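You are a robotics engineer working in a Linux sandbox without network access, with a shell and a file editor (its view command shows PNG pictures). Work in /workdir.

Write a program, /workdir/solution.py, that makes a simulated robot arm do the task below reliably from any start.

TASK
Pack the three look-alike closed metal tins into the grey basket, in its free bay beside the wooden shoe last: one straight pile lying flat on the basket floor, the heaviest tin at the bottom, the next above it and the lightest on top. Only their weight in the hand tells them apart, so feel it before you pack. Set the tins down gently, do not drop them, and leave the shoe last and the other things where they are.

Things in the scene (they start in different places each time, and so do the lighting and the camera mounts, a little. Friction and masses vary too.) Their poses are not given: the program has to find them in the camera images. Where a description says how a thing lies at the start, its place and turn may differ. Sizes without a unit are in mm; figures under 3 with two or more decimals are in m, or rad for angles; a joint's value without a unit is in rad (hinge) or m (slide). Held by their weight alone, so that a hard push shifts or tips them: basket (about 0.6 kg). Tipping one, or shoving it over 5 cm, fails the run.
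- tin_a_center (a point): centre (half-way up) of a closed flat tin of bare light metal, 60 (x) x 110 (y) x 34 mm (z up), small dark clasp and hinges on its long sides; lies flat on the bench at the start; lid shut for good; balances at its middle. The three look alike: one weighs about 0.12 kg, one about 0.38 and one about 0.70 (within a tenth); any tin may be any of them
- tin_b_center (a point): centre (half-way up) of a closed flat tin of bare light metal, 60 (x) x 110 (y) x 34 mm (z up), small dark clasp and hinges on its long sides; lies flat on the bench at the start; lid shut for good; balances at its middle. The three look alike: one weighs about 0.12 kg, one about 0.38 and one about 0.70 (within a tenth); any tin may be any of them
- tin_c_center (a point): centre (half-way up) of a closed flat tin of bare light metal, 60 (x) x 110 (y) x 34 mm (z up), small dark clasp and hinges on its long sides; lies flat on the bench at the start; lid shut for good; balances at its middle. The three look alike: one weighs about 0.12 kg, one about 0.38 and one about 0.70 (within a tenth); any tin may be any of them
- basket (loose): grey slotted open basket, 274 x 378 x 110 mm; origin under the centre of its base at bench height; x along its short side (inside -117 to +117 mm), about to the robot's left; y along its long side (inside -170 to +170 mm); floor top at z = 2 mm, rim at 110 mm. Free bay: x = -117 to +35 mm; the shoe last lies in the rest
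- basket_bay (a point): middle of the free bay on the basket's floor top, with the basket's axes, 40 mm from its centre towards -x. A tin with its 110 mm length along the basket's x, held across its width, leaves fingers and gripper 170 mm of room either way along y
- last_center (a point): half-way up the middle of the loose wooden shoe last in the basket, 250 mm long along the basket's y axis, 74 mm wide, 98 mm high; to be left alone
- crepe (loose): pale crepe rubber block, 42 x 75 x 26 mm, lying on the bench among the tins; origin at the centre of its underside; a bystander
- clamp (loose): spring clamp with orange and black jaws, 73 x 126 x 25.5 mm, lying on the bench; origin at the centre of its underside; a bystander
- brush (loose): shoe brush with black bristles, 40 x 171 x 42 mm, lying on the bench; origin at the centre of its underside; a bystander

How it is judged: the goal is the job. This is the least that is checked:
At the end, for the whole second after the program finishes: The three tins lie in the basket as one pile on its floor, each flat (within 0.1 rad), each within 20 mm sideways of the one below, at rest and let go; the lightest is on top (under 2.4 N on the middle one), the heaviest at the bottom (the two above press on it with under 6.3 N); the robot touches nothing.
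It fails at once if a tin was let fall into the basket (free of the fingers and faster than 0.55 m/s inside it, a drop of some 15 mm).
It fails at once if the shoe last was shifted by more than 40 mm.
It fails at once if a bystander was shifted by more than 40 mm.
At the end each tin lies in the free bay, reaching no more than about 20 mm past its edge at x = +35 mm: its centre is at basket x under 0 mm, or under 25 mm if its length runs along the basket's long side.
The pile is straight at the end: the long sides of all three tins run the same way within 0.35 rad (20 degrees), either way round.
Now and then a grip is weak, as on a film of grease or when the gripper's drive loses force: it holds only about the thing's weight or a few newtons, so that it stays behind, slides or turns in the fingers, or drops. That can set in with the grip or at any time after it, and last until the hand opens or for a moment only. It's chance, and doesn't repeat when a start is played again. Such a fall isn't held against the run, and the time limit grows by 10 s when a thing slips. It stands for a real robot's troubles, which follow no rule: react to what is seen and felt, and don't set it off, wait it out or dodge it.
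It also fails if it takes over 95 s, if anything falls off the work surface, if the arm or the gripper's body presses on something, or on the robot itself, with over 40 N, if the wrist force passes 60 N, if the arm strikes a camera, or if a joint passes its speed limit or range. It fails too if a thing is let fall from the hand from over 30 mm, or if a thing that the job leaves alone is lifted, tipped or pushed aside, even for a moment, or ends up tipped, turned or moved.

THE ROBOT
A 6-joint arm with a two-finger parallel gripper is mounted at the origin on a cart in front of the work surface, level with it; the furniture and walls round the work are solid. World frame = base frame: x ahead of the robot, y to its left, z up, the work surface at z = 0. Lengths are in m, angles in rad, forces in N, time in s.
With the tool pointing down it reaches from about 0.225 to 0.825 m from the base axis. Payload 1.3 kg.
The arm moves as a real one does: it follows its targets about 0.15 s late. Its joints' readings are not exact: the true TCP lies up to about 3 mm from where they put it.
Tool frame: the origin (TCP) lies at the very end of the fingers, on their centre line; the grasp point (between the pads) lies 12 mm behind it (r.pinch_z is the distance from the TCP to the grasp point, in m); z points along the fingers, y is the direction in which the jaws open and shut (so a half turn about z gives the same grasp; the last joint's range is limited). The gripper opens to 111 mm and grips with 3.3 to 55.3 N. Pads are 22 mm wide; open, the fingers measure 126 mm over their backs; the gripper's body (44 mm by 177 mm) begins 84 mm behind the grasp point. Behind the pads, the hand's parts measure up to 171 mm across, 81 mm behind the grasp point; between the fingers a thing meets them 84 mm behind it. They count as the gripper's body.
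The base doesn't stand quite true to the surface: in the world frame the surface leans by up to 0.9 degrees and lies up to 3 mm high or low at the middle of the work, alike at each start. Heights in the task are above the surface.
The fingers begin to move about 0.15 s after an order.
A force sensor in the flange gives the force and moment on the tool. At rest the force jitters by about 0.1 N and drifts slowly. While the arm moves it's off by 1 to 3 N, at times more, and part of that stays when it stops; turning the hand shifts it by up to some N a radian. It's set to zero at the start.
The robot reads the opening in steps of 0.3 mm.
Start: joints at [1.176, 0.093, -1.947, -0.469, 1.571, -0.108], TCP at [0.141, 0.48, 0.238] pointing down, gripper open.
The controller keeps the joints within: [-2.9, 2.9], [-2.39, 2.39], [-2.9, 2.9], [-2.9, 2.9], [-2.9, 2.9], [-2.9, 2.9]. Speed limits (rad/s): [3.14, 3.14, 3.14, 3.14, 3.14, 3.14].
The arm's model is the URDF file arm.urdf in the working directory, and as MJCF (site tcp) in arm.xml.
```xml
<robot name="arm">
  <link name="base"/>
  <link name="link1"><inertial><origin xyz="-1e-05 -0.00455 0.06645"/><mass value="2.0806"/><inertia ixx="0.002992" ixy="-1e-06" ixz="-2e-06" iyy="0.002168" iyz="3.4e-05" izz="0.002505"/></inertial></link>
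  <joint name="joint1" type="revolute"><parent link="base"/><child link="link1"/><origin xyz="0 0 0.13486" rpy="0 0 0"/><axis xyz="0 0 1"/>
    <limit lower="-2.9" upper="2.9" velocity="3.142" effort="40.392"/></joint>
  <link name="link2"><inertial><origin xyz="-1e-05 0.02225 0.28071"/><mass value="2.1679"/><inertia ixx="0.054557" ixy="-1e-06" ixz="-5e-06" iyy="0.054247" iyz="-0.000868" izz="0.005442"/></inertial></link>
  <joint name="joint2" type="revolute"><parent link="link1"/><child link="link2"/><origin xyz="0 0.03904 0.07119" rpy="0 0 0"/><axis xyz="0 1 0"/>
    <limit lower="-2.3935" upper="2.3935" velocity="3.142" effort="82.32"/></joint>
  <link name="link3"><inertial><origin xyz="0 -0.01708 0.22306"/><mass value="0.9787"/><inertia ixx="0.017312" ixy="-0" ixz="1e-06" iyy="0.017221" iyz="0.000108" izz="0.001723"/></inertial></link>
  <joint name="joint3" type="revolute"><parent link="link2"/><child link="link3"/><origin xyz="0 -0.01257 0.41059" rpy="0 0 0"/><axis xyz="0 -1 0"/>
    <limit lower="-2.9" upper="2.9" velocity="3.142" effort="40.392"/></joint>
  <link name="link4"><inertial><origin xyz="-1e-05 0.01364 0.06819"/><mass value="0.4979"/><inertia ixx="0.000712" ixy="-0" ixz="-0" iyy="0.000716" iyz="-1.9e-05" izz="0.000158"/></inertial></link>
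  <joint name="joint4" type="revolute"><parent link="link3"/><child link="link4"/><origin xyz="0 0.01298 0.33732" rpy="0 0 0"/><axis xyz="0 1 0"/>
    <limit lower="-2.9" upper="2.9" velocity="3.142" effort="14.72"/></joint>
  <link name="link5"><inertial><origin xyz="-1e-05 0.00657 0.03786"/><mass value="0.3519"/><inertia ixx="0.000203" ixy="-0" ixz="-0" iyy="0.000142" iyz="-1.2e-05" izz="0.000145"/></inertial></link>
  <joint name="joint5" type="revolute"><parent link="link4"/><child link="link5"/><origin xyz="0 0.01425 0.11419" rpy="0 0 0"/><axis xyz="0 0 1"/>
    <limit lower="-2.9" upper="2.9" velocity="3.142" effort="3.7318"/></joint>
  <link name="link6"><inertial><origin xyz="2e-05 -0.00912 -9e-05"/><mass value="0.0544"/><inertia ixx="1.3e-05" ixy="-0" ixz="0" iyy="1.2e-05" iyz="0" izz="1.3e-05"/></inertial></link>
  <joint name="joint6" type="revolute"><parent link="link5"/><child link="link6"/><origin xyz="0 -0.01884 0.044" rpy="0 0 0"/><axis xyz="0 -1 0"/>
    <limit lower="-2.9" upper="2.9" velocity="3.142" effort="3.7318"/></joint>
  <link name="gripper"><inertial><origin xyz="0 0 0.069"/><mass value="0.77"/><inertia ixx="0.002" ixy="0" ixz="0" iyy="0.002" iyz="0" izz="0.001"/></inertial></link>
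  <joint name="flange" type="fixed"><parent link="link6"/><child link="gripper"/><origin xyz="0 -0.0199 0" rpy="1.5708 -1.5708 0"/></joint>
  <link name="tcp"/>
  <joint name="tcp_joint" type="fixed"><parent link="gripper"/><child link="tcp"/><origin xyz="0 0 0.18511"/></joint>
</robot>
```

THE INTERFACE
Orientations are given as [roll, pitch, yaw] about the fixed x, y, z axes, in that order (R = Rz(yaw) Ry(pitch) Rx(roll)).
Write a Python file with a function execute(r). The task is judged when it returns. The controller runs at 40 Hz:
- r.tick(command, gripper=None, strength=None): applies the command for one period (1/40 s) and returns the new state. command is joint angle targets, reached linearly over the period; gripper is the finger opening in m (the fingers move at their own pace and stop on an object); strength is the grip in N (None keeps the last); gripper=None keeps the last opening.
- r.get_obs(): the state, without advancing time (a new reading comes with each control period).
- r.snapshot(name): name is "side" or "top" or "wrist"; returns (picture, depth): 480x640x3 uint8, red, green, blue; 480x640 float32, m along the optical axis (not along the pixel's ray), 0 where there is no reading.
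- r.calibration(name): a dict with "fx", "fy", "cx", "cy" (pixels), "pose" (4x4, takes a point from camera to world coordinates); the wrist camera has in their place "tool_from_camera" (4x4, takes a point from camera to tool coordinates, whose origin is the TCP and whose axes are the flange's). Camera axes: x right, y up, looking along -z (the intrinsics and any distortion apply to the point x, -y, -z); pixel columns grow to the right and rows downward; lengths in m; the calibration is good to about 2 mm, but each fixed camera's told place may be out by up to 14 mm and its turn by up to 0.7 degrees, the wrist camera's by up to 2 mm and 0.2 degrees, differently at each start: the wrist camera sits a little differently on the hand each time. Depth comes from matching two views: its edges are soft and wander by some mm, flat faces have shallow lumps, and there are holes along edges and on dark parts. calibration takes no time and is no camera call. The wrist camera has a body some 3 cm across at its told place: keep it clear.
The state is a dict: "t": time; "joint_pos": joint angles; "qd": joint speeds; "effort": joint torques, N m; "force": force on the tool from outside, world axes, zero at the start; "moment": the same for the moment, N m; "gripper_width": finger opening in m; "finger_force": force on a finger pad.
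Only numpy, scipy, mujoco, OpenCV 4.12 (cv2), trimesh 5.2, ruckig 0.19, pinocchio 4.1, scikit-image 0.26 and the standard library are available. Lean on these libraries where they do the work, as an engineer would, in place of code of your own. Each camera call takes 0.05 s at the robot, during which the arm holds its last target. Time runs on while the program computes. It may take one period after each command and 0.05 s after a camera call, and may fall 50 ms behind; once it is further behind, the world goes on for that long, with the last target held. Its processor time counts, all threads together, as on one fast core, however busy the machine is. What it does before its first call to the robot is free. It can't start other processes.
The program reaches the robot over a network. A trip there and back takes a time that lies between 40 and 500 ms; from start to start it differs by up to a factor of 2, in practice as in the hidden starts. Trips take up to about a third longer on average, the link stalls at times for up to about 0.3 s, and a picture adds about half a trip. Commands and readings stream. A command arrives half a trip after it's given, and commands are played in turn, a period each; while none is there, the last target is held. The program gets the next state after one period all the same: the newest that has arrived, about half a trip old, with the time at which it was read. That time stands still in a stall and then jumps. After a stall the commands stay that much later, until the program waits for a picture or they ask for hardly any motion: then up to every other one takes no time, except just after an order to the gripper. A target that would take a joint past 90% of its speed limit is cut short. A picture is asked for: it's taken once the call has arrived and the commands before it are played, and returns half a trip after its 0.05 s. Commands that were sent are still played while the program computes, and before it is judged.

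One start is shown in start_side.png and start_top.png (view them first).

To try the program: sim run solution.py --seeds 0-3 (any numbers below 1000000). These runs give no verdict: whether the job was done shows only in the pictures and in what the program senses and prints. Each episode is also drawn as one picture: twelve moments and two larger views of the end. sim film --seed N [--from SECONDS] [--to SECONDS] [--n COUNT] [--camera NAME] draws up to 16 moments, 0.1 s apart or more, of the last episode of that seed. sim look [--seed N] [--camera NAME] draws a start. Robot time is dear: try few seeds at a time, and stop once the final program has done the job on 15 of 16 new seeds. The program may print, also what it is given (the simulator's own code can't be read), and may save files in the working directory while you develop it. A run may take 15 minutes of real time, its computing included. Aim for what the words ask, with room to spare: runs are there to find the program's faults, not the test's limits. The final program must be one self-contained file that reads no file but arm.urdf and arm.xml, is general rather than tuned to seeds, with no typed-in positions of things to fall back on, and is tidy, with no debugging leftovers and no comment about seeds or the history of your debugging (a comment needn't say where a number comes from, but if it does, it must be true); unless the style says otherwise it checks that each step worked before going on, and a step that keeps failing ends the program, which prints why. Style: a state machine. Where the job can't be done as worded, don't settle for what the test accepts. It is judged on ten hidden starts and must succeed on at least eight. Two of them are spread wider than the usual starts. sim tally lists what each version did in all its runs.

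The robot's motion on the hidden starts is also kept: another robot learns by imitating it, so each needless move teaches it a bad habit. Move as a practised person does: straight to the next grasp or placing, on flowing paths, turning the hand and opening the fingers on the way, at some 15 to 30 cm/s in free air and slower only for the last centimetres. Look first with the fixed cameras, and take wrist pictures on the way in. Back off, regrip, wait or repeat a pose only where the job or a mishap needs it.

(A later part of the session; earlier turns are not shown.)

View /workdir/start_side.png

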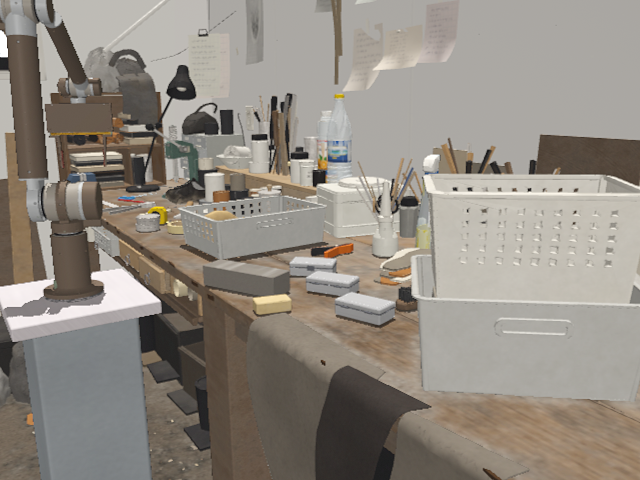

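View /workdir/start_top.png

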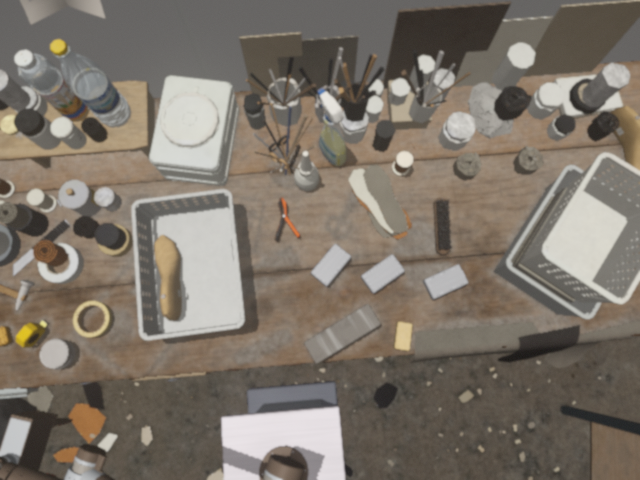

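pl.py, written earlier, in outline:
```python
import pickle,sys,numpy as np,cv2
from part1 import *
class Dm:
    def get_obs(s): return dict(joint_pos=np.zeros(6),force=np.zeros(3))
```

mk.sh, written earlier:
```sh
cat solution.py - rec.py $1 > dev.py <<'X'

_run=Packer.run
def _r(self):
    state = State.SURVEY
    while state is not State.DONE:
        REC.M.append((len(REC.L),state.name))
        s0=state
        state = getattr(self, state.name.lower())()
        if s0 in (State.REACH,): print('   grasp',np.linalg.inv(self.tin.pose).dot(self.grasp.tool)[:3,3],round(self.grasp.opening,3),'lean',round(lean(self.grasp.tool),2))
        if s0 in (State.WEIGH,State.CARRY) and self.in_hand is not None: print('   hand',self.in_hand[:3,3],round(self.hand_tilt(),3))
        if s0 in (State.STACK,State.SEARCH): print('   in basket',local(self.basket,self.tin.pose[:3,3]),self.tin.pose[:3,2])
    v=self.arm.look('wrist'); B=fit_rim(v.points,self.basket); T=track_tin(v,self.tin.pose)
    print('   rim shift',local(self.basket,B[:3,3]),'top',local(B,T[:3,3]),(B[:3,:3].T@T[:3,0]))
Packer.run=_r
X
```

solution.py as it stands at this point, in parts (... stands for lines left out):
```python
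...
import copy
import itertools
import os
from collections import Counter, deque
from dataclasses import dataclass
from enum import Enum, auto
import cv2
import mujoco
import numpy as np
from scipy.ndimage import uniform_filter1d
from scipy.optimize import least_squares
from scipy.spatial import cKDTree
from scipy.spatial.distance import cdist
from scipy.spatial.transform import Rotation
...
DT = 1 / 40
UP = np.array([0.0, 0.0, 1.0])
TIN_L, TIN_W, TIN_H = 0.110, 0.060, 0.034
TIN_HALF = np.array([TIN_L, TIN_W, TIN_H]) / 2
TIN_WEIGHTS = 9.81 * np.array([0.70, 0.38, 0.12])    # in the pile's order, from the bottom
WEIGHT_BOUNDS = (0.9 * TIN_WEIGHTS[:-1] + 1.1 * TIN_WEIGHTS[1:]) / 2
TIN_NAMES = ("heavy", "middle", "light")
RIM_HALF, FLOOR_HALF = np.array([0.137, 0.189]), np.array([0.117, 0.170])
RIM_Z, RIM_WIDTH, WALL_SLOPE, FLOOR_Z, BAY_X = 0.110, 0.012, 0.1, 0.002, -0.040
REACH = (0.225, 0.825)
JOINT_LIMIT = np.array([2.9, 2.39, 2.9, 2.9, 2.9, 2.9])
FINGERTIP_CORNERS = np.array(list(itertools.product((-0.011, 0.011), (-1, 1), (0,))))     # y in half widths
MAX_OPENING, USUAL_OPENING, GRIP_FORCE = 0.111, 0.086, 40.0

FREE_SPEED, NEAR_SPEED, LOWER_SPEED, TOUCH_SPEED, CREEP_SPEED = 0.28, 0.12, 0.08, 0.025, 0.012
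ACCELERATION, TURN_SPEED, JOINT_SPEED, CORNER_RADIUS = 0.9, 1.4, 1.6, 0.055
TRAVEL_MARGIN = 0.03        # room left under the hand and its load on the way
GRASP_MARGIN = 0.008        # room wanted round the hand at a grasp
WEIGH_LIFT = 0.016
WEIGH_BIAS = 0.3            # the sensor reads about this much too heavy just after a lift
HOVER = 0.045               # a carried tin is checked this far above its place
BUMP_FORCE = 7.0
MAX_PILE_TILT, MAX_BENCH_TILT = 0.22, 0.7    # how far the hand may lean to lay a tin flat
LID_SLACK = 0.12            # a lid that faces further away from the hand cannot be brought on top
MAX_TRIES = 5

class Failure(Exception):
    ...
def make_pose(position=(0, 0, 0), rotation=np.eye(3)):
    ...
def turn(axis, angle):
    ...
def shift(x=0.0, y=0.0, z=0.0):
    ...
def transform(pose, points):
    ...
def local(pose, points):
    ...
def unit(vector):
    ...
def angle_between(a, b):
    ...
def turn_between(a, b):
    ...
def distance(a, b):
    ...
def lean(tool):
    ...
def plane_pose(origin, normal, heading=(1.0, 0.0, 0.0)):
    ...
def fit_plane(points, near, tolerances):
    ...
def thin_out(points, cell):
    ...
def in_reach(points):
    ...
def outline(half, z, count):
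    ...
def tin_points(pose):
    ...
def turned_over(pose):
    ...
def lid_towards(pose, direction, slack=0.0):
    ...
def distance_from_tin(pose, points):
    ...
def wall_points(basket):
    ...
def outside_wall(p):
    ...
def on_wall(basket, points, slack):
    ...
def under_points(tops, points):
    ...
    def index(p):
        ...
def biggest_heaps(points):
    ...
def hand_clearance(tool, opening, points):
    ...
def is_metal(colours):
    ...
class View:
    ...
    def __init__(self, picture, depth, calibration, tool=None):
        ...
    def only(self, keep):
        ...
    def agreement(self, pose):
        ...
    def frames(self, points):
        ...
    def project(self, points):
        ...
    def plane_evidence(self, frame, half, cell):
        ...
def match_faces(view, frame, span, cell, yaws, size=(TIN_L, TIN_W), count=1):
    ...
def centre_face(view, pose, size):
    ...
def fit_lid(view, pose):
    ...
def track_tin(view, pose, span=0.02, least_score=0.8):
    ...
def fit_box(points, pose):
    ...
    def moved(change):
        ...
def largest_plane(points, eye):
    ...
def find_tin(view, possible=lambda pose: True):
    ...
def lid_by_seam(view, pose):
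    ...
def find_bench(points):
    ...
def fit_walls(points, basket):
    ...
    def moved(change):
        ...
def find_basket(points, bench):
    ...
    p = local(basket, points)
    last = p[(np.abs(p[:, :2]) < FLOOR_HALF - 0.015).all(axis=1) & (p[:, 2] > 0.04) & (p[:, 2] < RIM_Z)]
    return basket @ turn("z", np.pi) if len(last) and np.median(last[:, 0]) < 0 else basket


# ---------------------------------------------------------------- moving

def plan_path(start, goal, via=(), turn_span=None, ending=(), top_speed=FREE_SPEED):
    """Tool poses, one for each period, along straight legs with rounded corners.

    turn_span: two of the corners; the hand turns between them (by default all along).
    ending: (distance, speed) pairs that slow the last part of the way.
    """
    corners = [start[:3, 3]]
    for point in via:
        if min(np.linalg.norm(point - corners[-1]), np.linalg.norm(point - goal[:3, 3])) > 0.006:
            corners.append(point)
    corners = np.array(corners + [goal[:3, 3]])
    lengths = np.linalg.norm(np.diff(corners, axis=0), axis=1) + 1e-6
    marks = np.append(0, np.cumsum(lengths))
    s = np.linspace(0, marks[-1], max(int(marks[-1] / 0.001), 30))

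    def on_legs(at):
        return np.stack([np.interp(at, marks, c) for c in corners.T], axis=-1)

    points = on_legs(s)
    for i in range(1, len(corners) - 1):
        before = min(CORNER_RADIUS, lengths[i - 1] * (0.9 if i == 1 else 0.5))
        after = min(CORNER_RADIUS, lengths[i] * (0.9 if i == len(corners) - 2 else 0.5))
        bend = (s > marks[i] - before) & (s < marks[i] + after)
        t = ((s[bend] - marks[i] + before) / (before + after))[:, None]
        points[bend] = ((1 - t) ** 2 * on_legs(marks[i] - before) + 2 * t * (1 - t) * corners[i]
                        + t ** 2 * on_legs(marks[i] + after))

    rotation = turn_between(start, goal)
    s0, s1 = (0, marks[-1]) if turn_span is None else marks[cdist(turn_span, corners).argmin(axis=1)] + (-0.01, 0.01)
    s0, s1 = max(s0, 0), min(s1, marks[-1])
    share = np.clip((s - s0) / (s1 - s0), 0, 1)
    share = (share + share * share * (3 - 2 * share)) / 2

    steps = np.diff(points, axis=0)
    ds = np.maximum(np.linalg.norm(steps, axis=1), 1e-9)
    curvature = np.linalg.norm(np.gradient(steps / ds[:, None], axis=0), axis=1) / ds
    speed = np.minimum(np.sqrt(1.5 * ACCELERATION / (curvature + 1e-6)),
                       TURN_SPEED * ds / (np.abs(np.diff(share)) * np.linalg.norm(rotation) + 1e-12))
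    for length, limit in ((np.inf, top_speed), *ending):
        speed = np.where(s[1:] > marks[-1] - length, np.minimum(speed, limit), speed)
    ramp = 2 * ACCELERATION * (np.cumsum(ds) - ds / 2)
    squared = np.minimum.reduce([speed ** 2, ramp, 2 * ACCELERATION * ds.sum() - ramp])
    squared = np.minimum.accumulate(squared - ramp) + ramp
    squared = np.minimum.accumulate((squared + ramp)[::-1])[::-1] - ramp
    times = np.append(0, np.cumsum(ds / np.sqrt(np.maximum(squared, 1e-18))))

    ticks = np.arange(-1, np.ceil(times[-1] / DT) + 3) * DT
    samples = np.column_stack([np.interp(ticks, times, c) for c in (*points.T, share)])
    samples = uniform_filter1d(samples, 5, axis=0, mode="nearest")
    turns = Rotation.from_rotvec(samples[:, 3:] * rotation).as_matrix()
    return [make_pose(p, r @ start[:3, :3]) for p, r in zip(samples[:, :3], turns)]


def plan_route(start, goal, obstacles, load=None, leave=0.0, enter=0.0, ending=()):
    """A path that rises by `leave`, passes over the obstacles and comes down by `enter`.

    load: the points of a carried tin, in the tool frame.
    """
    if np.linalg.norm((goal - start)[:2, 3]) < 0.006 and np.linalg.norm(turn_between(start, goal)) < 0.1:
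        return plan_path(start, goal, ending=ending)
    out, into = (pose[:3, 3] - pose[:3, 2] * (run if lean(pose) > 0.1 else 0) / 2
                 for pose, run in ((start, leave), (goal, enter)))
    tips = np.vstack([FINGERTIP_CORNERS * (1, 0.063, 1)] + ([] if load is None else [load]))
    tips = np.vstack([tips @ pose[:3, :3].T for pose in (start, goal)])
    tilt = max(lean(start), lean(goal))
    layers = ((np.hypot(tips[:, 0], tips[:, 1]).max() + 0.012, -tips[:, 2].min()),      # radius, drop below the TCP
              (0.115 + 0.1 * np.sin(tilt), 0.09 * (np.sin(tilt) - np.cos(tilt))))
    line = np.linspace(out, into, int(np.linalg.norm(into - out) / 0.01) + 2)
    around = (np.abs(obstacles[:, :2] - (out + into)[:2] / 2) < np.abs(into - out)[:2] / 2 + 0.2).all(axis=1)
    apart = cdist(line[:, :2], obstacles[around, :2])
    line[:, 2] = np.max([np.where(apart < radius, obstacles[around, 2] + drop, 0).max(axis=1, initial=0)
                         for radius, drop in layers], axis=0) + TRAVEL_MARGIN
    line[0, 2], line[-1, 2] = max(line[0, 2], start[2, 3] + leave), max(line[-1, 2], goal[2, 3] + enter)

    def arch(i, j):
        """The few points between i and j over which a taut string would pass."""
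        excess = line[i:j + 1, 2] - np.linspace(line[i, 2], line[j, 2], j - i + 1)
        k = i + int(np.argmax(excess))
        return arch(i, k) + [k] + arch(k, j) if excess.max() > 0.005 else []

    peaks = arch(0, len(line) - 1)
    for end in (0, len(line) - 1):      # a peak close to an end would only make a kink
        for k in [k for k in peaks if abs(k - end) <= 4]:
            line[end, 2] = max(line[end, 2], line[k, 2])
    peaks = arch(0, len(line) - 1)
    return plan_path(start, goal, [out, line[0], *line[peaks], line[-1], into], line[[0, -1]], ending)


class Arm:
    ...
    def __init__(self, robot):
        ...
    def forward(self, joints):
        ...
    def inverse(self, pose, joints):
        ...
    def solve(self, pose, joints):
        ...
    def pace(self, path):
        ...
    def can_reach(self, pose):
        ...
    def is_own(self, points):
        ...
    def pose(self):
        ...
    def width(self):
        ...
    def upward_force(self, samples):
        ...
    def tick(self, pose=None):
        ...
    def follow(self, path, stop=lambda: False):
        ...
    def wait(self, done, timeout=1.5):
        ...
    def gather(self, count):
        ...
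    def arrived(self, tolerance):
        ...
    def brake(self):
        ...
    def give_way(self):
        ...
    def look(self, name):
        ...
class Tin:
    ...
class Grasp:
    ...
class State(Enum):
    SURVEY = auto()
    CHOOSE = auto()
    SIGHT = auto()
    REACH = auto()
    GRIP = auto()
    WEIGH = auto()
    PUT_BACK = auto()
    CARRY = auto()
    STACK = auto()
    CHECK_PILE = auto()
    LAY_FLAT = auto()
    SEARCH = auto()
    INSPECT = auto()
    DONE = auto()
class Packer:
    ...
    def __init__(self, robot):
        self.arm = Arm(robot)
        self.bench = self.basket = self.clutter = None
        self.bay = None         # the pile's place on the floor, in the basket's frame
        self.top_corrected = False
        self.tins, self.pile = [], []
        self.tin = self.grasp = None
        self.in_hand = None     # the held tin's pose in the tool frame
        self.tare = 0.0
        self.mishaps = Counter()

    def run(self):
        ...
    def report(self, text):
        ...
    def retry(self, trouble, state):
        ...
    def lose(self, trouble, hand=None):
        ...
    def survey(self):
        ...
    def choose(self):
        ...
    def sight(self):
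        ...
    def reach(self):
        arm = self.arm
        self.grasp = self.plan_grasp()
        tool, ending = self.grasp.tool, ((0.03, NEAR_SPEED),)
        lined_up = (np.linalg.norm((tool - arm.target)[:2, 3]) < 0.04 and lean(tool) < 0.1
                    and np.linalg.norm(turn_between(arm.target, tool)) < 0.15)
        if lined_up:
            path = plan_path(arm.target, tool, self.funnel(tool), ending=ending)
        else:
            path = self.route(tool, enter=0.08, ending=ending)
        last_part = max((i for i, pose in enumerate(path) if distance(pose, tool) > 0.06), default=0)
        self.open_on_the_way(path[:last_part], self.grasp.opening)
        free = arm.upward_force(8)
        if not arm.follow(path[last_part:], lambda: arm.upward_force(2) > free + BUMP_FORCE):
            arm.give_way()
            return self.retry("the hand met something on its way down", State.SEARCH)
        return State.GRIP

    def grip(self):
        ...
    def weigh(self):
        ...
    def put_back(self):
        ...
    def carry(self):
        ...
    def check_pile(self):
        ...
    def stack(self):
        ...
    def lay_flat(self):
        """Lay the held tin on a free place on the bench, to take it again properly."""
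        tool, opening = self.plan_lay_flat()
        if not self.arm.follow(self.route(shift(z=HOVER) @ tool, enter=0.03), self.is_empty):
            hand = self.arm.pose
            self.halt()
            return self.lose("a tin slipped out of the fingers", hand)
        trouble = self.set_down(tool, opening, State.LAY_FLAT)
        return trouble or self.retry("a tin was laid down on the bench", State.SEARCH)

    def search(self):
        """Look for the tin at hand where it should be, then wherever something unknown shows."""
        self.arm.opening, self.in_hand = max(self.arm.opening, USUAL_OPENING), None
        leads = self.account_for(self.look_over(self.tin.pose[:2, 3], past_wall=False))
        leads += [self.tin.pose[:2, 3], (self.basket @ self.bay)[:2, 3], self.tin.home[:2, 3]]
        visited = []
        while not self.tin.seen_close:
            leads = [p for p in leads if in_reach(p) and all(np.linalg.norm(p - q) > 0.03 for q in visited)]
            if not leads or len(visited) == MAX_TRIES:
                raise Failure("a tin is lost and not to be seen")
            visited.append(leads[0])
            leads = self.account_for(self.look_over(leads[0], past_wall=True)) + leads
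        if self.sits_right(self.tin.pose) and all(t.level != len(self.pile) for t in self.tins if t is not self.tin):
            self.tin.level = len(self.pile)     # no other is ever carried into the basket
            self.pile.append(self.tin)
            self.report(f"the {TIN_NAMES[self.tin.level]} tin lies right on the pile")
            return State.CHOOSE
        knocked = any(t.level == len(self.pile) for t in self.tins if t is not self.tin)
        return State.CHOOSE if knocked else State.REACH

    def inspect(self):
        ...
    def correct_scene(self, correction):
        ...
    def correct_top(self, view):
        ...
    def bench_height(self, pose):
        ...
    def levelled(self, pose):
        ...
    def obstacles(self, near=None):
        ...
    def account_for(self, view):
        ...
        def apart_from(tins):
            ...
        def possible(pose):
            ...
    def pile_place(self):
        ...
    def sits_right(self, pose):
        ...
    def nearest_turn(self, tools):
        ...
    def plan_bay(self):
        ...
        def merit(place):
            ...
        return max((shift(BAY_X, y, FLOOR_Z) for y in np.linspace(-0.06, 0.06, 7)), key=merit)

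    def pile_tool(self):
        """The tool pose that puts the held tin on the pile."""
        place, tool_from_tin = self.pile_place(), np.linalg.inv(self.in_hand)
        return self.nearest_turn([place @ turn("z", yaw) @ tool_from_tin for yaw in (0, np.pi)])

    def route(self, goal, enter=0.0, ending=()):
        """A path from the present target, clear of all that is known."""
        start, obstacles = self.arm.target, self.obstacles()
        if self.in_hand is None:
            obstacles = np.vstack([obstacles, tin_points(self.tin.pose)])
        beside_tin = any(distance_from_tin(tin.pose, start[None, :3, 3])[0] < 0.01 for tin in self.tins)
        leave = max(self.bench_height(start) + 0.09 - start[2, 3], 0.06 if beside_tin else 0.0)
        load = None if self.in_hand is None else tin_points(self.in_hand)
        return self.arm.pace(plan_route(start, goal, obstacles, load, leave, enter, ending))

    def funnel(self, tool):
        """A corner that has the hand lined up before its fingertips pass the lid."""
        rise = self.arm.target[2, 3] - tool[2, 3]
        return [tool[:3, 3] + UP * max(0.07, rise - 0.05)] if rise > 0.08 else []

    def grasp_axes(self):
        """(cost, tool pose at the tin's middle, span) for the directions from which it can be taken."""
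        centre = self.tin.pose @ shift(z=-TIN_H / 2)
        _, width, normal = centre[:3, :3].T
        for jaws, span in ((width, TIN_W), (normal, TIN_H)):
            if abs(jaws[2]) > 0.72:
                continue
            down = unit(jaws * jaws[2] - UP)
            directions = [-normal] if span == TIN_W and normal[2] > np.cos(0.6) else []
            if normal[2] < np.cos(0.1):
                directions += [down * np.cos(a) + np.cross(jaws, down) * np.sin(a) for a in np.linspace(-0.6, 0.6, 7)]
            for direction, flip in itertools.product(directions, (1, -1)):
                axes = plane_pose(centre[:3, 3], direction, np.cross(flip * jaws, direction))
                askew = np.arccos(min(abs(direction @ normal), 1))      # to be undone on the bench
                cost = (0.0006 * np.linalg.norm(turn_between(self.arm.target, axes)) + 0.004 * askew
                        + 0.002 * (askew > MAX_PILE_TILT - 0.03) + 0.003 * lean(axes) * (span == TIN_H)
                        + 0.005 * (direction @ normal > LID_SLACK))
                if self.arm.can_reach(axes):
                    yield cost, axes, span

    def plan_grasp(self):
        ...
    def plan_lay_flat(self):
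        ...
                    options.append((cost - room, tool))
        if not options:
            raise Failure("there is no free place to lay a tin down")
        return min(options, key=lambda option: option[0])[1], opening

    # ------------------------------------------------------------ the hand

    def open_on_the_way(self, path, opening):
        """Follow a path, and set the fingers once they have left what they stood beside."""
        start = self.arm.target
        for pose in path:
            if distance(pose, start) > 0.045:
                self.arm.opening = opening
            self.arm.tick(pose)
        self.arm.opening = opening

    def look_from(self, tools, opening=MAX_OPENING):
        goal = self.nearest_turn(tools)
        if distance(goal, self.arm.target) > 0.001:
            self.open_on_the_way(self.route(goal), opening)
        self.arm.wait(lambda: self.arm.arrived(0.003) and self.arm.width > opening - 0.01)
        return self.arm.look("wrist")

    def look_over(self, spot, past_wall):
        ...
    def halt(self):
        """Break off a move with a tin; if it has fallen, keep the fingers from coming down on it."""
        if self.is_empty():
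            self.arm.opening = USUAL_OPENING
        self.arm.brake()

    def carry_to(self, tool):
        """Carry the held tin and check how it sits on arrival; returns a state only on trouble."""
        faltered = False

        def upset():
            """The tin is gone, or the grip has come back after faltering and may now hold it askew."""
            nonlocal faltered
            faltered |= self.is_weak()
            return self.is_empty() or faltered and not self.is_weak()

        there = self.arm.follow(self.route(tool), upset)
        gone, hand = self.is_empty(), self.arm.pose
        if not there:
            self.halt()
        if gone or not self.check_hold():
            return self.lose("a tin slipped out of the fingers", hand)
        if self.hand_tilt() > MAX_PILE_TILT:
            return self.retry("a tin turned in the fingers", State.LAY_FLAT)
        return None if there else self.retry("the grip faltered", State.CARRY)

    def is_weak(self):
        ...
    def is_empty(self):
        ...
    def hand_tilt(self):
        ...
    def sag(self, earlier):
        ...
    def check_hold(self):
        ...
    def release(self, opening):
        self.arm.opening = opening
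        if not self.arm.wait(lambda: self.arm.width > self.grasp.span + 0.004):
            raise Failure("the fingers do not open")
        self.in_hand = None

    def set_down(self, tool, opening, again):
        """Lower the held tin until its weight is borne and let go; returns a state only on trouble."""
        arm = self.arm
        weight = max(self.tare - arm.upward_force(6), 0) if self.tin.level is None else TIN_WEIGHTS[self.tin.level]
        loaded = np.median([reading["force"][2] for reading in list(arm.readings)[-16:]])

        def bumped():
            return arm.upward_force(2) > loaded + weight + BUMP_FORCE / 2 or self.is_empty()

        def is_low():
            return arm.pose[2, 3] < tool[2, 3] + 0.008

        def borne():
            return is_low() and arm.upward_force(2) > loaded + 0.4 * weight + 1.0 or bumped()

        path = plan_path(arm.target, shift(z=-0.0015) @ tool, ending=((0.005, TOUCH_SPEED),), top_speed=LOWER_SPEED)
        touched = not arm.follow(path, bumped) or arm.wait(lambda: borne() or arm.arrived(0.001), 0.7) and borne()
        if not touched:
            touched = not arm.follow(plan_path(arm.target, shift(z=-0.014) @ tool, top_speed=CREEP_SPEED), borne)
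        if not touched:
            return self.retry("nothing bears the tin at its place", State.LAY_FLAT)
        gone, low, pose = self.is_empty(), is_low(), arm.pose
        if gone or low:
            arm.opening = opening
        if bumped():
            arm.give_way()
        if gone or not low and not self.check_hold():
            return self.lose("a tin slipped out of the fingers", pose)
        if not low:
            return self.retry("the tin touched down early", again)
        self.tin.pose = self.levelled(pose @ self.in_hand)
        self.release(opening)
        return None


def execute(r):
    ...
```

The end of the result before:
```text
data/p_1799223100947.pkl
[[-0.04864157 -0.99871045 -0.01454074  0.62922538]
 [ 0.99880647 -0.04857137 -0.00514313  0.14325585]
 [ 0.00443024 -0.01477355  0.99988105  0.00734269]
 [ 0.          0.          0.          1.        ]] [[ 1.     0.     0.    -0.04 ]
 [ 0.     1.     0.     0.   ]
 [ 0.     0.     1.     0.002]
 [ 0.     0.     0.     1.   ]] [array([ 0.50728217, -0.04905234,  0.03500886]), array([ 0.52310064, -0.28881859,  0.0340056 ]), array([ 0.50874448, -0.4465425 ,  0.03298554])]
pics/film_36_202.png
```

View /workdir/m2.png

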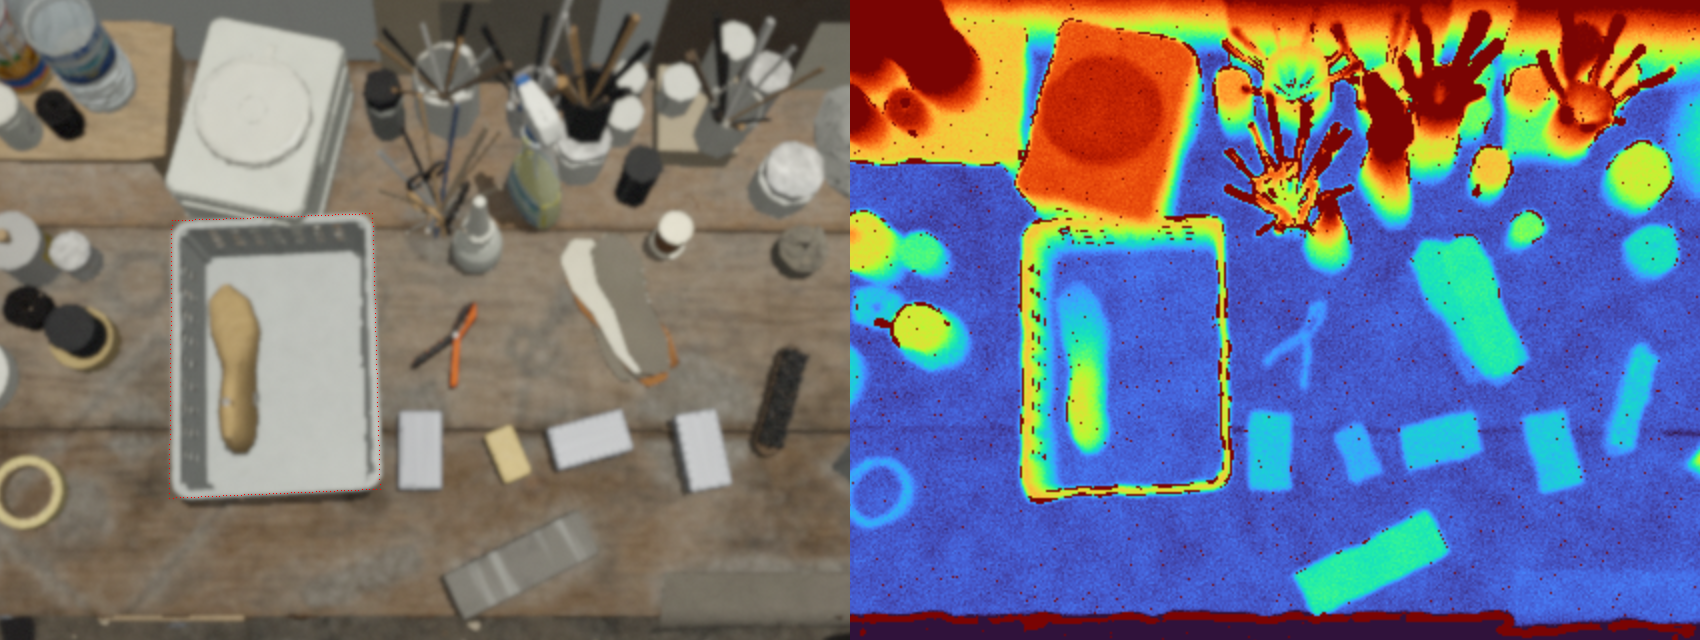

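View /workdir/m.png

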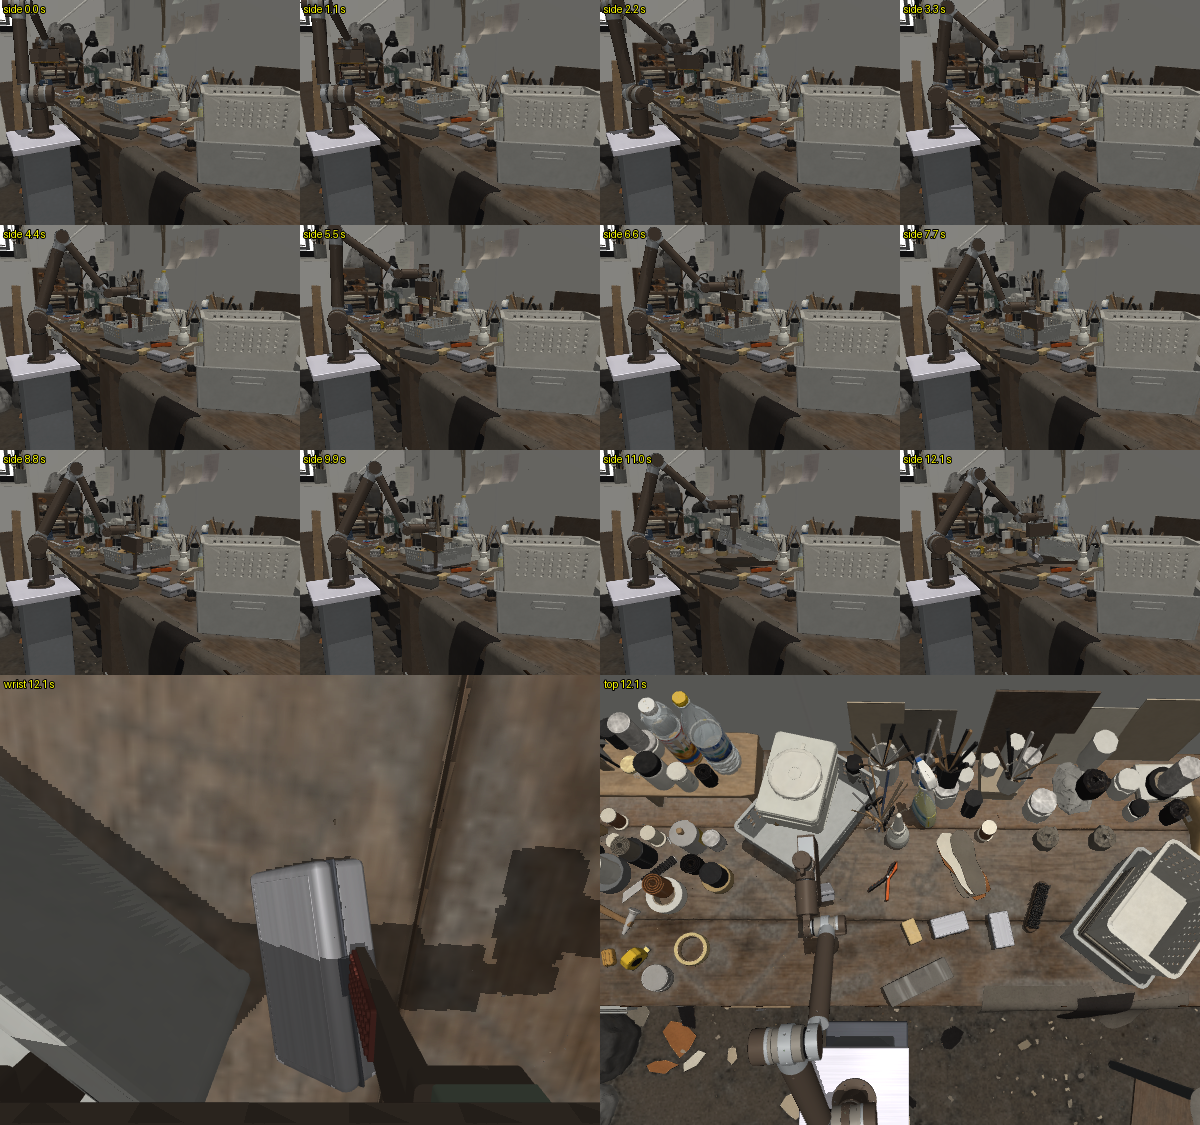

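```bash
cd /workdir; sim film --seed 202 --from 9.6 --to 11.1 --n 16 --camera wrist
```

```text
picture: /workdir/pics/part_0_202.png
```

View /workdir/pics/part_0_202.png

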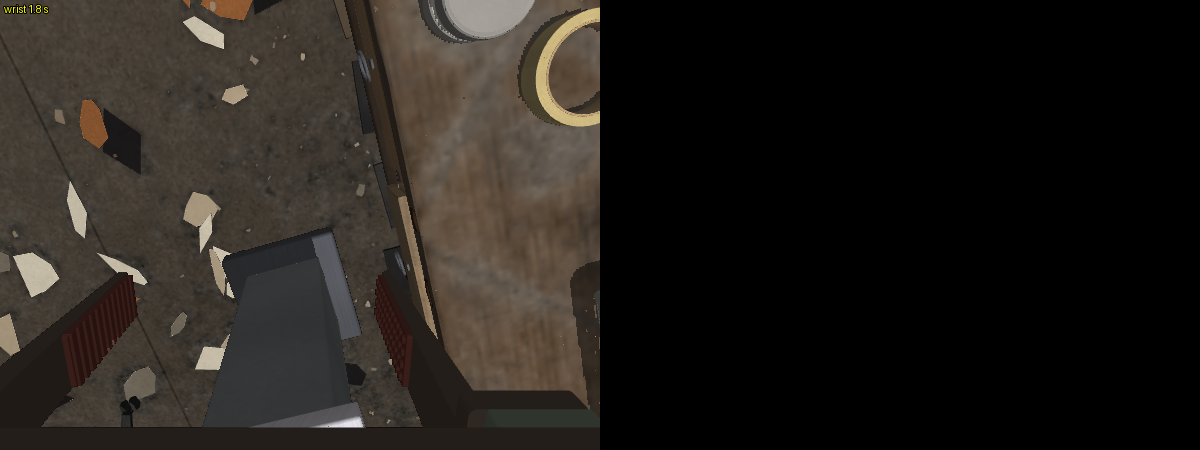

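```bash
cd /workdir; cat > t6.py <<'E'
import pickle,sys,numpy as np
from solution import *
np.set_printoptions(precision=3,suppress=True,linewidth=170)
class R:
    def get_obs(s): return s.o
    def snapshot(s,n): return s.x
    def calibration(s,n): return s.c
d=pickle.load(open(sys.argv[1],'rb'));r=R();r.o,r.x,r.c=d['o0'],d['top'],d['top_c']
P=Packer(r);P.survey();P.choose();A=P.arm
def put(T): A.joints=A.solve(T,A.joints);A.target=T
put(P.nearest_turn([P.tin.pose@shift(z=.13)@turn('z',y)@turn('x',np.pi) for y in (0,np.pi)]))
g=P.grasp=P.plan_grasp();print(local(P.basket,P.tin.pose[:3,3]),local(P.tin.pose,g.tool[:3,3]),g.opening,hand_clearance(g.tool,g.opening,P.obstacles()))
put(g.tool);P.in_hand=np.linalg.inv(g.tool)@P.tin.pose;P.in_hand[1,3]=0
put(shift(z=.016)@g.tool)
W=wall_points(P.basket)
for T in P.route(shift(z=HOVER)@P.pile_tool()):
    print(local(P.basket,T[:3,3]),round(np.degrees(np.linalg.norm(turn_between(g.tool,T)))),round(distance_from_tin(T@P.in_hand,W).min(),3),round(hand_clearance(T,.06,W),3))
E
python3 t6.py data/p_1799223100947.pkl | head -50
```

```text
[-0.186  0.131  0.034] [-0.     0.    -0.012] 0.076 0.001948352876855475
[-0.186  0.13   0.038] 0 0.031 0.01
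[-0.186  0.13   0.039] 0 0.031 0.01
[-0.186  0.13   0.039] 0 0.031 0.01
[-0.186  0.13   0.04 ] 0 0.031 0.01
[-0.186  0.13   0.042] 0 0.031 0.01
[-0.186  0.13   0.044] 0 0.031 0.01
[-0.186  0.13   0.047] 0 0.031 0.01
[-0.186  0.13   0.051] 0 0.029 0.01
[-0.186  0.13   0.055] 0 0.029 0.01
[-0.186  0.13   0.059] 0 0.029 0.01
[-0.186  0.13   0.064] 0 0.029 0.01
[-0.186  0.13   0.07 ] 0 0.028 0.01
[-0.186  0.13   0.076] 0 0.022 0.01
[-0.186  0.13   0.083] 0 0.018 0.01
[-0.186  0.13   0.089] 0 0.018 0.01
[-0.186  0.13   0.096] 0 0.018 0.01
[-0.186  0.129  0.103] 0 0.018 0.009
[-0.185  0.129  0.11 ] 0 0.018 0.009
[-0.185  0.129  0.117] 0 0.017 0.009
[-0.184  0.128  0.124] 0 0.017 0.014
[-0.183  0.127  0.131] 0 0.015 0.021
[-0.181  0.125  0.137] 0 0.013 0.027
[-0.179  0.123  0.142] 1 0.011 0.032
[-0.177  0.121  0.147] 2 0.015 0.037
[-0.174  0.119  0.151] 3 0.019 0.041
[-0.171  0.116  0.154] 5 0.022 0.044
[-0.169  0.114  0.156] 7 0.024 0.046
[-0.166  0.111  0.158] 9 0.026 0.048
[-0.163  0.109  0.16 ] 11 0.028 0.05
[-0.16   0.106  0.161] 13 0.029 0.051
[-0.157  0.103  0.162] 15 0.03 0.052
[-0.154  0.101  0.162] 17 0.03 0.052
[-0.151  0.098  0.163] 19 0.031 0.053
[-0.149  0.096  0.163] 21 0.031 0.053
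[-0.146  0.093  0.163] 22 0.031 0.053
[-0.143  0.09   0.164] 24 0.032 0.054
[-0.14   0.088  0.164] 26 0.032 0.054
[-0.137  0.085  0.164] 28 0.032 0.054
[-0.134  0.082  0.163] 30 0.031 0.053
[-0.131  0.08   0.163] 32 0.031 0.053
[-0.128  0.077  0.163] 34 0.031 0.053
[-0.125  0.075  0.163] 36 0.031 0.053
[-0.122  0.072  0.163] 38 0.031 0.053
[-0.119  0.069  0.163] 40 0.031 0.053
[-0.116  0.067  0.163] 42 0.031 0.053
[-0.114  0.064  0.163] 44 0.031 0.053
[-0.111  0.062  0.163] 46 0.031 0.053
[-0.108  0.059  0.163] 48 0.031 0.053
[-0.105  0.057  0.163] 50 0.031 0.053
```

```bash
cd /workdir; cat > t7.py <<'E'
from pl import *
import glob
from scipy.spatial.distance import cdist
ims=[]
for f in ['221861793','221850811','221845016','222736571']:
    L,S,M=pickle.load(open('data/r_%s.pkl'%f,'rb'))
    pc=np.array([A.forward(l[0])[:3,3] for l in L]);pm=np.array([A.forward(l[3]['joint_pos'])[:3,3] for l in L])
    for k,(i,m) in enumerate(M[:-1]):
        j=M[k+1][0]
        if m in('CARRY','REACH','SIGHT') and j-i>20:
            c=pc[i:j];c=np.linspace(c[:-1],c[1:],8,axis=1).reshape(-1,3);q=pm[i+3:j];D=cdist(q,c);e=q-c[D.argmin(1)]
            v=np.gradient(q,axis=0);vert=np.abs(v[:,2])>2*np.hypot(v[:,0],v[:,1])
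            print(f,m,'max dev %.1f mm'%(D.min(1).max()*1e3),'on vertical %.1f'%(np.hypot(*e[vert,:2].T).max(initial=0)*1e3),'below %.1f'%(e[:,2].min()*1e3))
E
python3 t7.py
```

```text
221861793 SIGHT max dev 5.0 mm on vertical 0.0 below -1.6
221861793 REACH max dev 6.1 mm on vertical 6.1 below -0.3
221861793 SIGHT max dev 8.5 mm on vertical 6.0 below -6.4
221861793 REACH max dev 4.6 mm on vertical 4.6 below -0.3
221861793 SIGHT max dev 5.5 mm on vertical 5.5 below -3.2
221861793 REACH max dev 6.0 mm on vertical 6.0 below -0.4
221861793 CARRY max dev 9.8 mm on vertical 6.6 below -1.0
221861793 REACH max dev 8.8 mm on vertical 5.7 below -8.4
221861793 CARRY max dev 8.7 mm on vertical 8.3 below -3.8
221861793 REACH max dev 7.0 mm on vertical 6.9 below -4.9
221861793 CARRY max dev 7.1 mm on vertical 7.1 below -0.4
221861793 CARRY max dev 11.0 mm on vertical 5.2 below -10.0
221850811 SIGHT max dev 7.6 mm on vertical 0.0 below -1.6
221850811 REACH max dev 5.1 mm on vertical 5.0 below -0.3
221850811 SIGHT max dev 7.1 mm on vertical 7.1 below -2.9
221850811 REACH max dev 2.3 mm on vertical 2.3 below -0.2
221850811 SIGHT max dev 6.8 mm on vertical 5.7 below -6.5
221850811 REACH max dev 6.0 mm on vertical 5.9 below -0.2
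221850811 CARRY max dev 11.9 mm on vertical 8.6 below -0.6
221850811 REACH max dev 6.7 mm on vertical 5.7 below -4.4
221850811 CARRY max dev 12.7 mm on vertical 9.6 below -11.1
221850811 REACH max dev 8.6 mm on vertical 5.3 below -8.2
221850811 CARRY max dev 11.1 mm on vertical 6.9 below -10.1
221845016 SIGHT max dev 7.0 mm on vertical 0.0 below -1.8
221845016 REACH max dev 7.1 mm on vertical 7.1 below -0.4
221845016 REACH max dev 6.8 mm on vertical 6.7 below -4.6
221845016 SIGHT max dev 7.3 mm on vertical 6.3 below -6.5
221845016 REACH max dev 6.5 mm on vertical 4.7 below -0.3
221845016 CARRY max dev 14.2 mm on vertical 8.9 below -0.4
221845016 REACH max dev 8.7 mm on vertical 6.8 below -8.2
221845016 CARRY max dev 6.4 mm on vertical 6.4 below -1.4
221845016 REACH max dev 7.6 mm on vertical 5.7 below -6.2
221845016 CARRY max dev 9.3 mm on vertical 7.8 below -8.0
222736571 SIGHT max dev 8.3 mm on vertical 0.0 below -1.6
222736571 REACH max dev 4.7 mm on vertical 4.7 below -0.3
222736571 CARRY max dev 15.8 mm on vertical 8.4 below -0.4
222736571 REACH max dev 10.4 mm on vertical 10.4 below -0.6
222736571 REACH max dev 6.4 mm on vertical 6.4 below -0.2
222736571 CARRY max dev 9.0 mm on vertical 8.2 below -0.4
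222736571 SIGHT max dev 8.9 mm on vertical 5.6 below -8.4
222736571 REACH max dev 7.4 mm on vertical 7.4 below -0.3
222736571 CARRY max dev 13.3 mm on vertical 11.4 below -0.5
222736571 REACH max dev 6.9 mm on vertical 6.9 below -1.0
222736571 CARRY max dev 4.8 mm on vertical 4.4 below -1.6
222736571 SIGHT max dev 7.2 mm on vertical 5.4 below -5.3
222736571 REACH max dev 8.1 mm on vertical 8.1 below -0.3
222736571 CARRY max dev 9.6 mm on vertical 7.2 below -0.4
```

```bash
cd /workdir; python3 - <<'E'
s=open('solution.py').read()
def rep(a,b):
    global s
    assert s.count(a)==1,(s.count(a),a)
    s=s.replace(a,b)
def span(a,b,new):
    global s
    assert s.count(a)==1,a
    i=s.index(a);j=s.index(b,i)
    s=s[:i]+new+s[j:]
rep("WEIGH_LIFT = 0.016\n","TIGHT_GAP = 0.02            # the arm strays up to half of this sideways at full speed\nWEIGH_LIFT = 0.016\n")
rep("turn_span=None, ending=(), top_speed","turn_span=None, beginning=(), ending=(), top_speed")
rep("    ending: (distance, speed) pairs that slow the last part of the way.","    beginning, ending: (distance, speed) pairs that slow the first and the last part of the way.")
rep("np.linalg.norm(point - goal[:3, 3])) > 0.006","np.linalg.norm(point - goal[:3, 3])) > 0.003")
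rep('''    for length, limit in ((np.inf, top_speed), *ending):
''','''    for length, limit in ((np.inf, top_speed), *beginning):
        speed = np.where(s[:-1] < length, np.minimum(speed, limit), speed)
    for length, limit in ending:
''')
rep("def plan_route(start, goal, obstacles, load=None, leave=0.0, enter=0.0, ending=()):","def plan_route(start, goal, obstacles, load, leave, enter, beginning, ending):")
rep("        return plan_path(start, goal, ending=ending)","        return plan_path(start, goal, beginning=beginning, ending=ending)")
rep("line[[0, -1]], ending)","line[[0, -1]], beginning, ending)")
rep("    load: the points of a carried tin, in the tool frame.","    load: the points of a carried tin in the tool frame, or None.")
span("    def route(self","    def grasp_axes",'''    def narrows(self, tool, opening):
        """How far up from a tool pose things stand close beside the fingers or their load, and a safe speed there."""
        points = local(tool, self.obstacles())
        gaps = (np.abs(points[:, :2]) - (0.011, opening / 2 + 0.009)).max(axis=1)
        lowest = 0.0
        if self.in_hand is not None:
            load = tin_points(self.in_hand)
            beside_load = np.maximum(load.min(axis=0) - points, points - load.max(axis=0))[:, :2].max(axis=1)
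            gaps, lowest = np.minimum(gaps, beside_load), load[:, 2].max()
        close = (gaps < TIGHT_GAP) & (points[:, 2] < lowest - 0.005)
        if not close.any():
            return 0.0, FREE_SPEED
        return lowest - points[close, 2].min() + 0.01, np.interp(gaps[close].min(), (0.005, TIGHT_GAP), (0.08, 0.17))

    def route(self, goal, opening, enter=0.0, ending=()):
        """A path from the present target, clear of all that is known; the fingers arrive at `opening`."""
        start, obstacles = self.arm.target, self.obstacles()
        if self.in_hand is None:
            obstacles = np.vstack([obstacles, tin_points(self.tin.pose)])
        out, into = self.narrows(start, self.arm.width), self.narrows(goal, opening)
        leave = max(self.bench_height(start) + 0.09 - start[2, 3], 0.06 if self.is_beside_tin(start) else 0.0,
                    out[0] + 0.04 if out[0] else 0.0)
        enter = max(enter, into[0] + 0.04 if into[0] else 0.0)
        load = None if self.in_hand is None else tin_points(self.in_hand)
        return self.arm.pace(plan_route(start, goal, obstacles, load, leave, enter, (out,), (into, *ending)))

    def descent(self, tool, opening, ending):
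        """A path down from nearly above a grasp, lined up before the fingertips pass anything."""
        narrows, rise = self.narrows(tool, opening), self.arm.target[2, 3] - tool[2, 3]
        corner = tool[:3, 3] + UP * min(max(0.07, rise - 0.05, narrows[0] + 0.04), rise)
        return plan_path(self.arm.target, tool, [corner] if rise > 0.08 else [], ending=(narrows, *ending))

    def is_beside_tin(self, tool):
        return any(distance_from_tin(tin.pose, tool[None, :3, 3])[0] < 0.01 for tin in self.tins)

''')
span("        tool, ending = self.grasp.tool,","            arm.give_way()",'''        tool, opening, ending = self.grasp.tool, self.grasp.opening, ((0.03, NEAR_SPEED),)
        lined_up = (np.linalg.norm((tool - arm.target)[:2, 3]) < 0.04 and lean(tool) < 0.1
                    and np.linalg.norm(turn_between(arm.target, tool)) < 0.15)
        path = self.descent(tool, opening, ending) if lined_up else self.route(tool, opening, 0.08, ending)

        def bumped():
            """The force has jumped while coming down; its slow drift as the hand turns is left out."""
            earlier = np.median([reading["force"][2] for reading in list(arm.readings)[-16:]])
            return arm.target[2, 3] < arm.pose[2, 3] and arm.upward_force(1) > earlier + BUMP_FORCE

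        if not self.move_empty(path, opening, bumped):
''')
span("    def open_on_the_way","        self.arm.wait(lambda: self.arm.arrived(0.003) and",'''    def move_empty(self, path, opening, stop=lambda: False):
        """Follow a path, and set the fingers as soon as there is room for it; False if `stop` cut it short."""
        arm, obstacles = self.arm, self.obstacles(make_pose(self.arm.target[:3, 3]))
        for pose in path:
            if arm.opening != opening and not self.is_beside_tin(pose):
                if opening < arm.opening or hand_clearance(pose, opening, obstacles) > GRASP_MARGIN:
                    arm.opening = opening
            arm.tick(pose)
            if stop():
                return False
        arm.opening = opening
        return True

    def look_from(self, tools, opening=MAX_OPENING):
        goal = self.nearest_turn(tools)
        if distance(goal, self.arm.target) > 0.001:
            self.move_empty(self.route(goal, opening), opening)
''')
rep("self.route(shift(z=HOVER) @ tool, enter=0.03)","self.route(shift(z=HOVER) @ tool, self.grasp.span, 0.03)")
rep("self.route(tool), upset","self.route(tool, self.grasp.span), upset")
rep("            self.arm.opening = USUAL_OPENING\n","            self.arm.opening = self.grasp.opening\n")
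rep("        self.arm.opening, self.in_hand = max(self.arm.opening, USUAL_OPENING), None\n","""        self.in_hand = None
        if self.grasp is not None:
            self.arm.opening = max(self.arm.opening, self.grasp.opening)
""")
open('solution.py','w').write(s)
E
awk 'length>120{print FNR": "length}' solution.py; sed -i 's/P.route(shift(z=HOVER)@P.pile_tool())/P.route(shift(z=HOVER)@P.pile_tool(),.06)/' t6.py; python3 t6.py data/p_1799223100947.pkl | sed -n '1p;5~5p' | head -20; sh mk.sh; sim run dev.py --seeds 202
```

```text
[-0.186  0.131  0.034] [-0.     0.    -0.012] 0.076 0.001948352876855475
[-0.186  0.13   0.04 ] 0 0.031 0.01
[-0.186  0.13   0.05 ] 0 0.03 0.01
[-0.186  0.13   0.06 ] 0 0.029 0.01
[-0.186  0.13   0.07 ] 0 0.028 0.01
[-0.186  0.13   0.08 ] 0 0.018 0.01
[-0.186  0.13   0.09 ] 0 0.018 0.01
[-0.186  0.13   0.1  ] 0 0.018 0.01
[-0.186  0.129  0.11 ] 0 0.018 0.009
[-0.186  0.129  0.12 ] 0 0.018 0.01
[-0.185  0.129  0.13 ] 0 0.018 0.02
[-0.185  0.128  0.14 ] 0 0.017 0.03
[-0.181  0.125  0.155] 0 0.023 0.045
[-0.17   0.114  0.171] 6 0.039 0.061
[-0.155  0.102  0.177] 16 0.045 0.067
[-0.141  0.088  0.176] 26 0.044 0.066
[-0.126  0.075  0.174] 35 0.042 0.064
[-0.112  0.063  0.172] 45 0.04 0.062
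[-0.097  0.05   0.17 ] 55 0.038 0.06
[-0.082  0.036  0.168] 65 0.036 0.058
seed 202: ran (46.99 s, 0.57 s of it while the program computed)
  peaks (forces smoothed over 0.04 s; joint_speed as a share of its limit): {'wrist_N': 10.09, 'joint_speed': 0.53}
  printed:
       grasp [ 0.    -0.    -0.012] 0.07 lean 0.02
      6.9 s  0.9 N: the light tin
       hand [-0.0007  0.     -0.0112] 0.0
       grasp [ 0.    -0.    -0.026] 0.086 lean 0.02
     13.8 s  a tin slid in the fingers
       hand [ 0.001   0.     -0.0111] 0.0
       grasp [-0.     0.    -0.026] 0.086 lean 0.02
     16.1 s  3.6 N: the middle tin
       hand [-0.0018  0.     -0.0247] 0.0
       grasp [ 0.     0.    -0.026] 0.086 lean 0.02
     22.9 s  7.1 N: the heavy tin
       hand [ 0.0018  0.     -0.0253] 0.0
       hand [ 0.0019  0.     -0.0253] 0.0
     28.0 s  the heavy tin is packed
       in basket [-0.0389 -0.0015  0.0336] [-0.0159 -0.0176  0.9997]
       grasp [-0.     0.    -0.026] 0.086 lean 0.02
       hand [-0.0017  0.     -0.0252] 0.0
     36.0 s  the middle tin is packed
       in basket [-0.0389 -0.0022  0.067 ] [-0.0159 -0.0176  0.9997]
       grasp [ 0.     0.    -0.012] 0.07 lean 0.02
       hand [ 0.001   0.     -0.0111] 0.0
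     44.2 s  the light tin is packed
       in basket [-0.0384 -0.0031  0.1013] [-0.0159 -0.0176  0.9997]
     45.5 s  the pile is complete
       rim shift [ 0.0027 -0.0006  0.    ] top [-0.0401 -0.0026  0.1014] [-1.      0.0027  0.005 ]
    data/r_223272551.pkl
seed 202 drawn, picture: /workdir/pics/film_38_202.png
1 run
```

```bash
cd /workdir; python3 - <<'E'
from pl import *
L,S,M=pickle.load(open('data/r_223272551.pkl','rb'))
i=[i for i,m in M if m=='REACH'][0]
for l in L[i:i+40:3]: print(round(l[3]['t'],2),round(A.forward(l[3]['joint_pos'])[2,3],3),round(l[3]['gripper_width'],3))
E
python3 pl.py 223272551
```

View /workdir/m.png

```text
3.72 0.165 0.111
3.79 0.165 0.111
3.87 0.165 0.111
3.94 0.165 0.109
4.02 0.164 0.1
4.09 0.158 0.089
4.17 0.146 0.076
4.24 0.138 0.072
4.32 0.13 0.07
4.39 0.123 0.07
4.46 0.117 0.07
4.54 0.11 0.07
4.62 0.102 0.07
4.68 0.098 0.07
```

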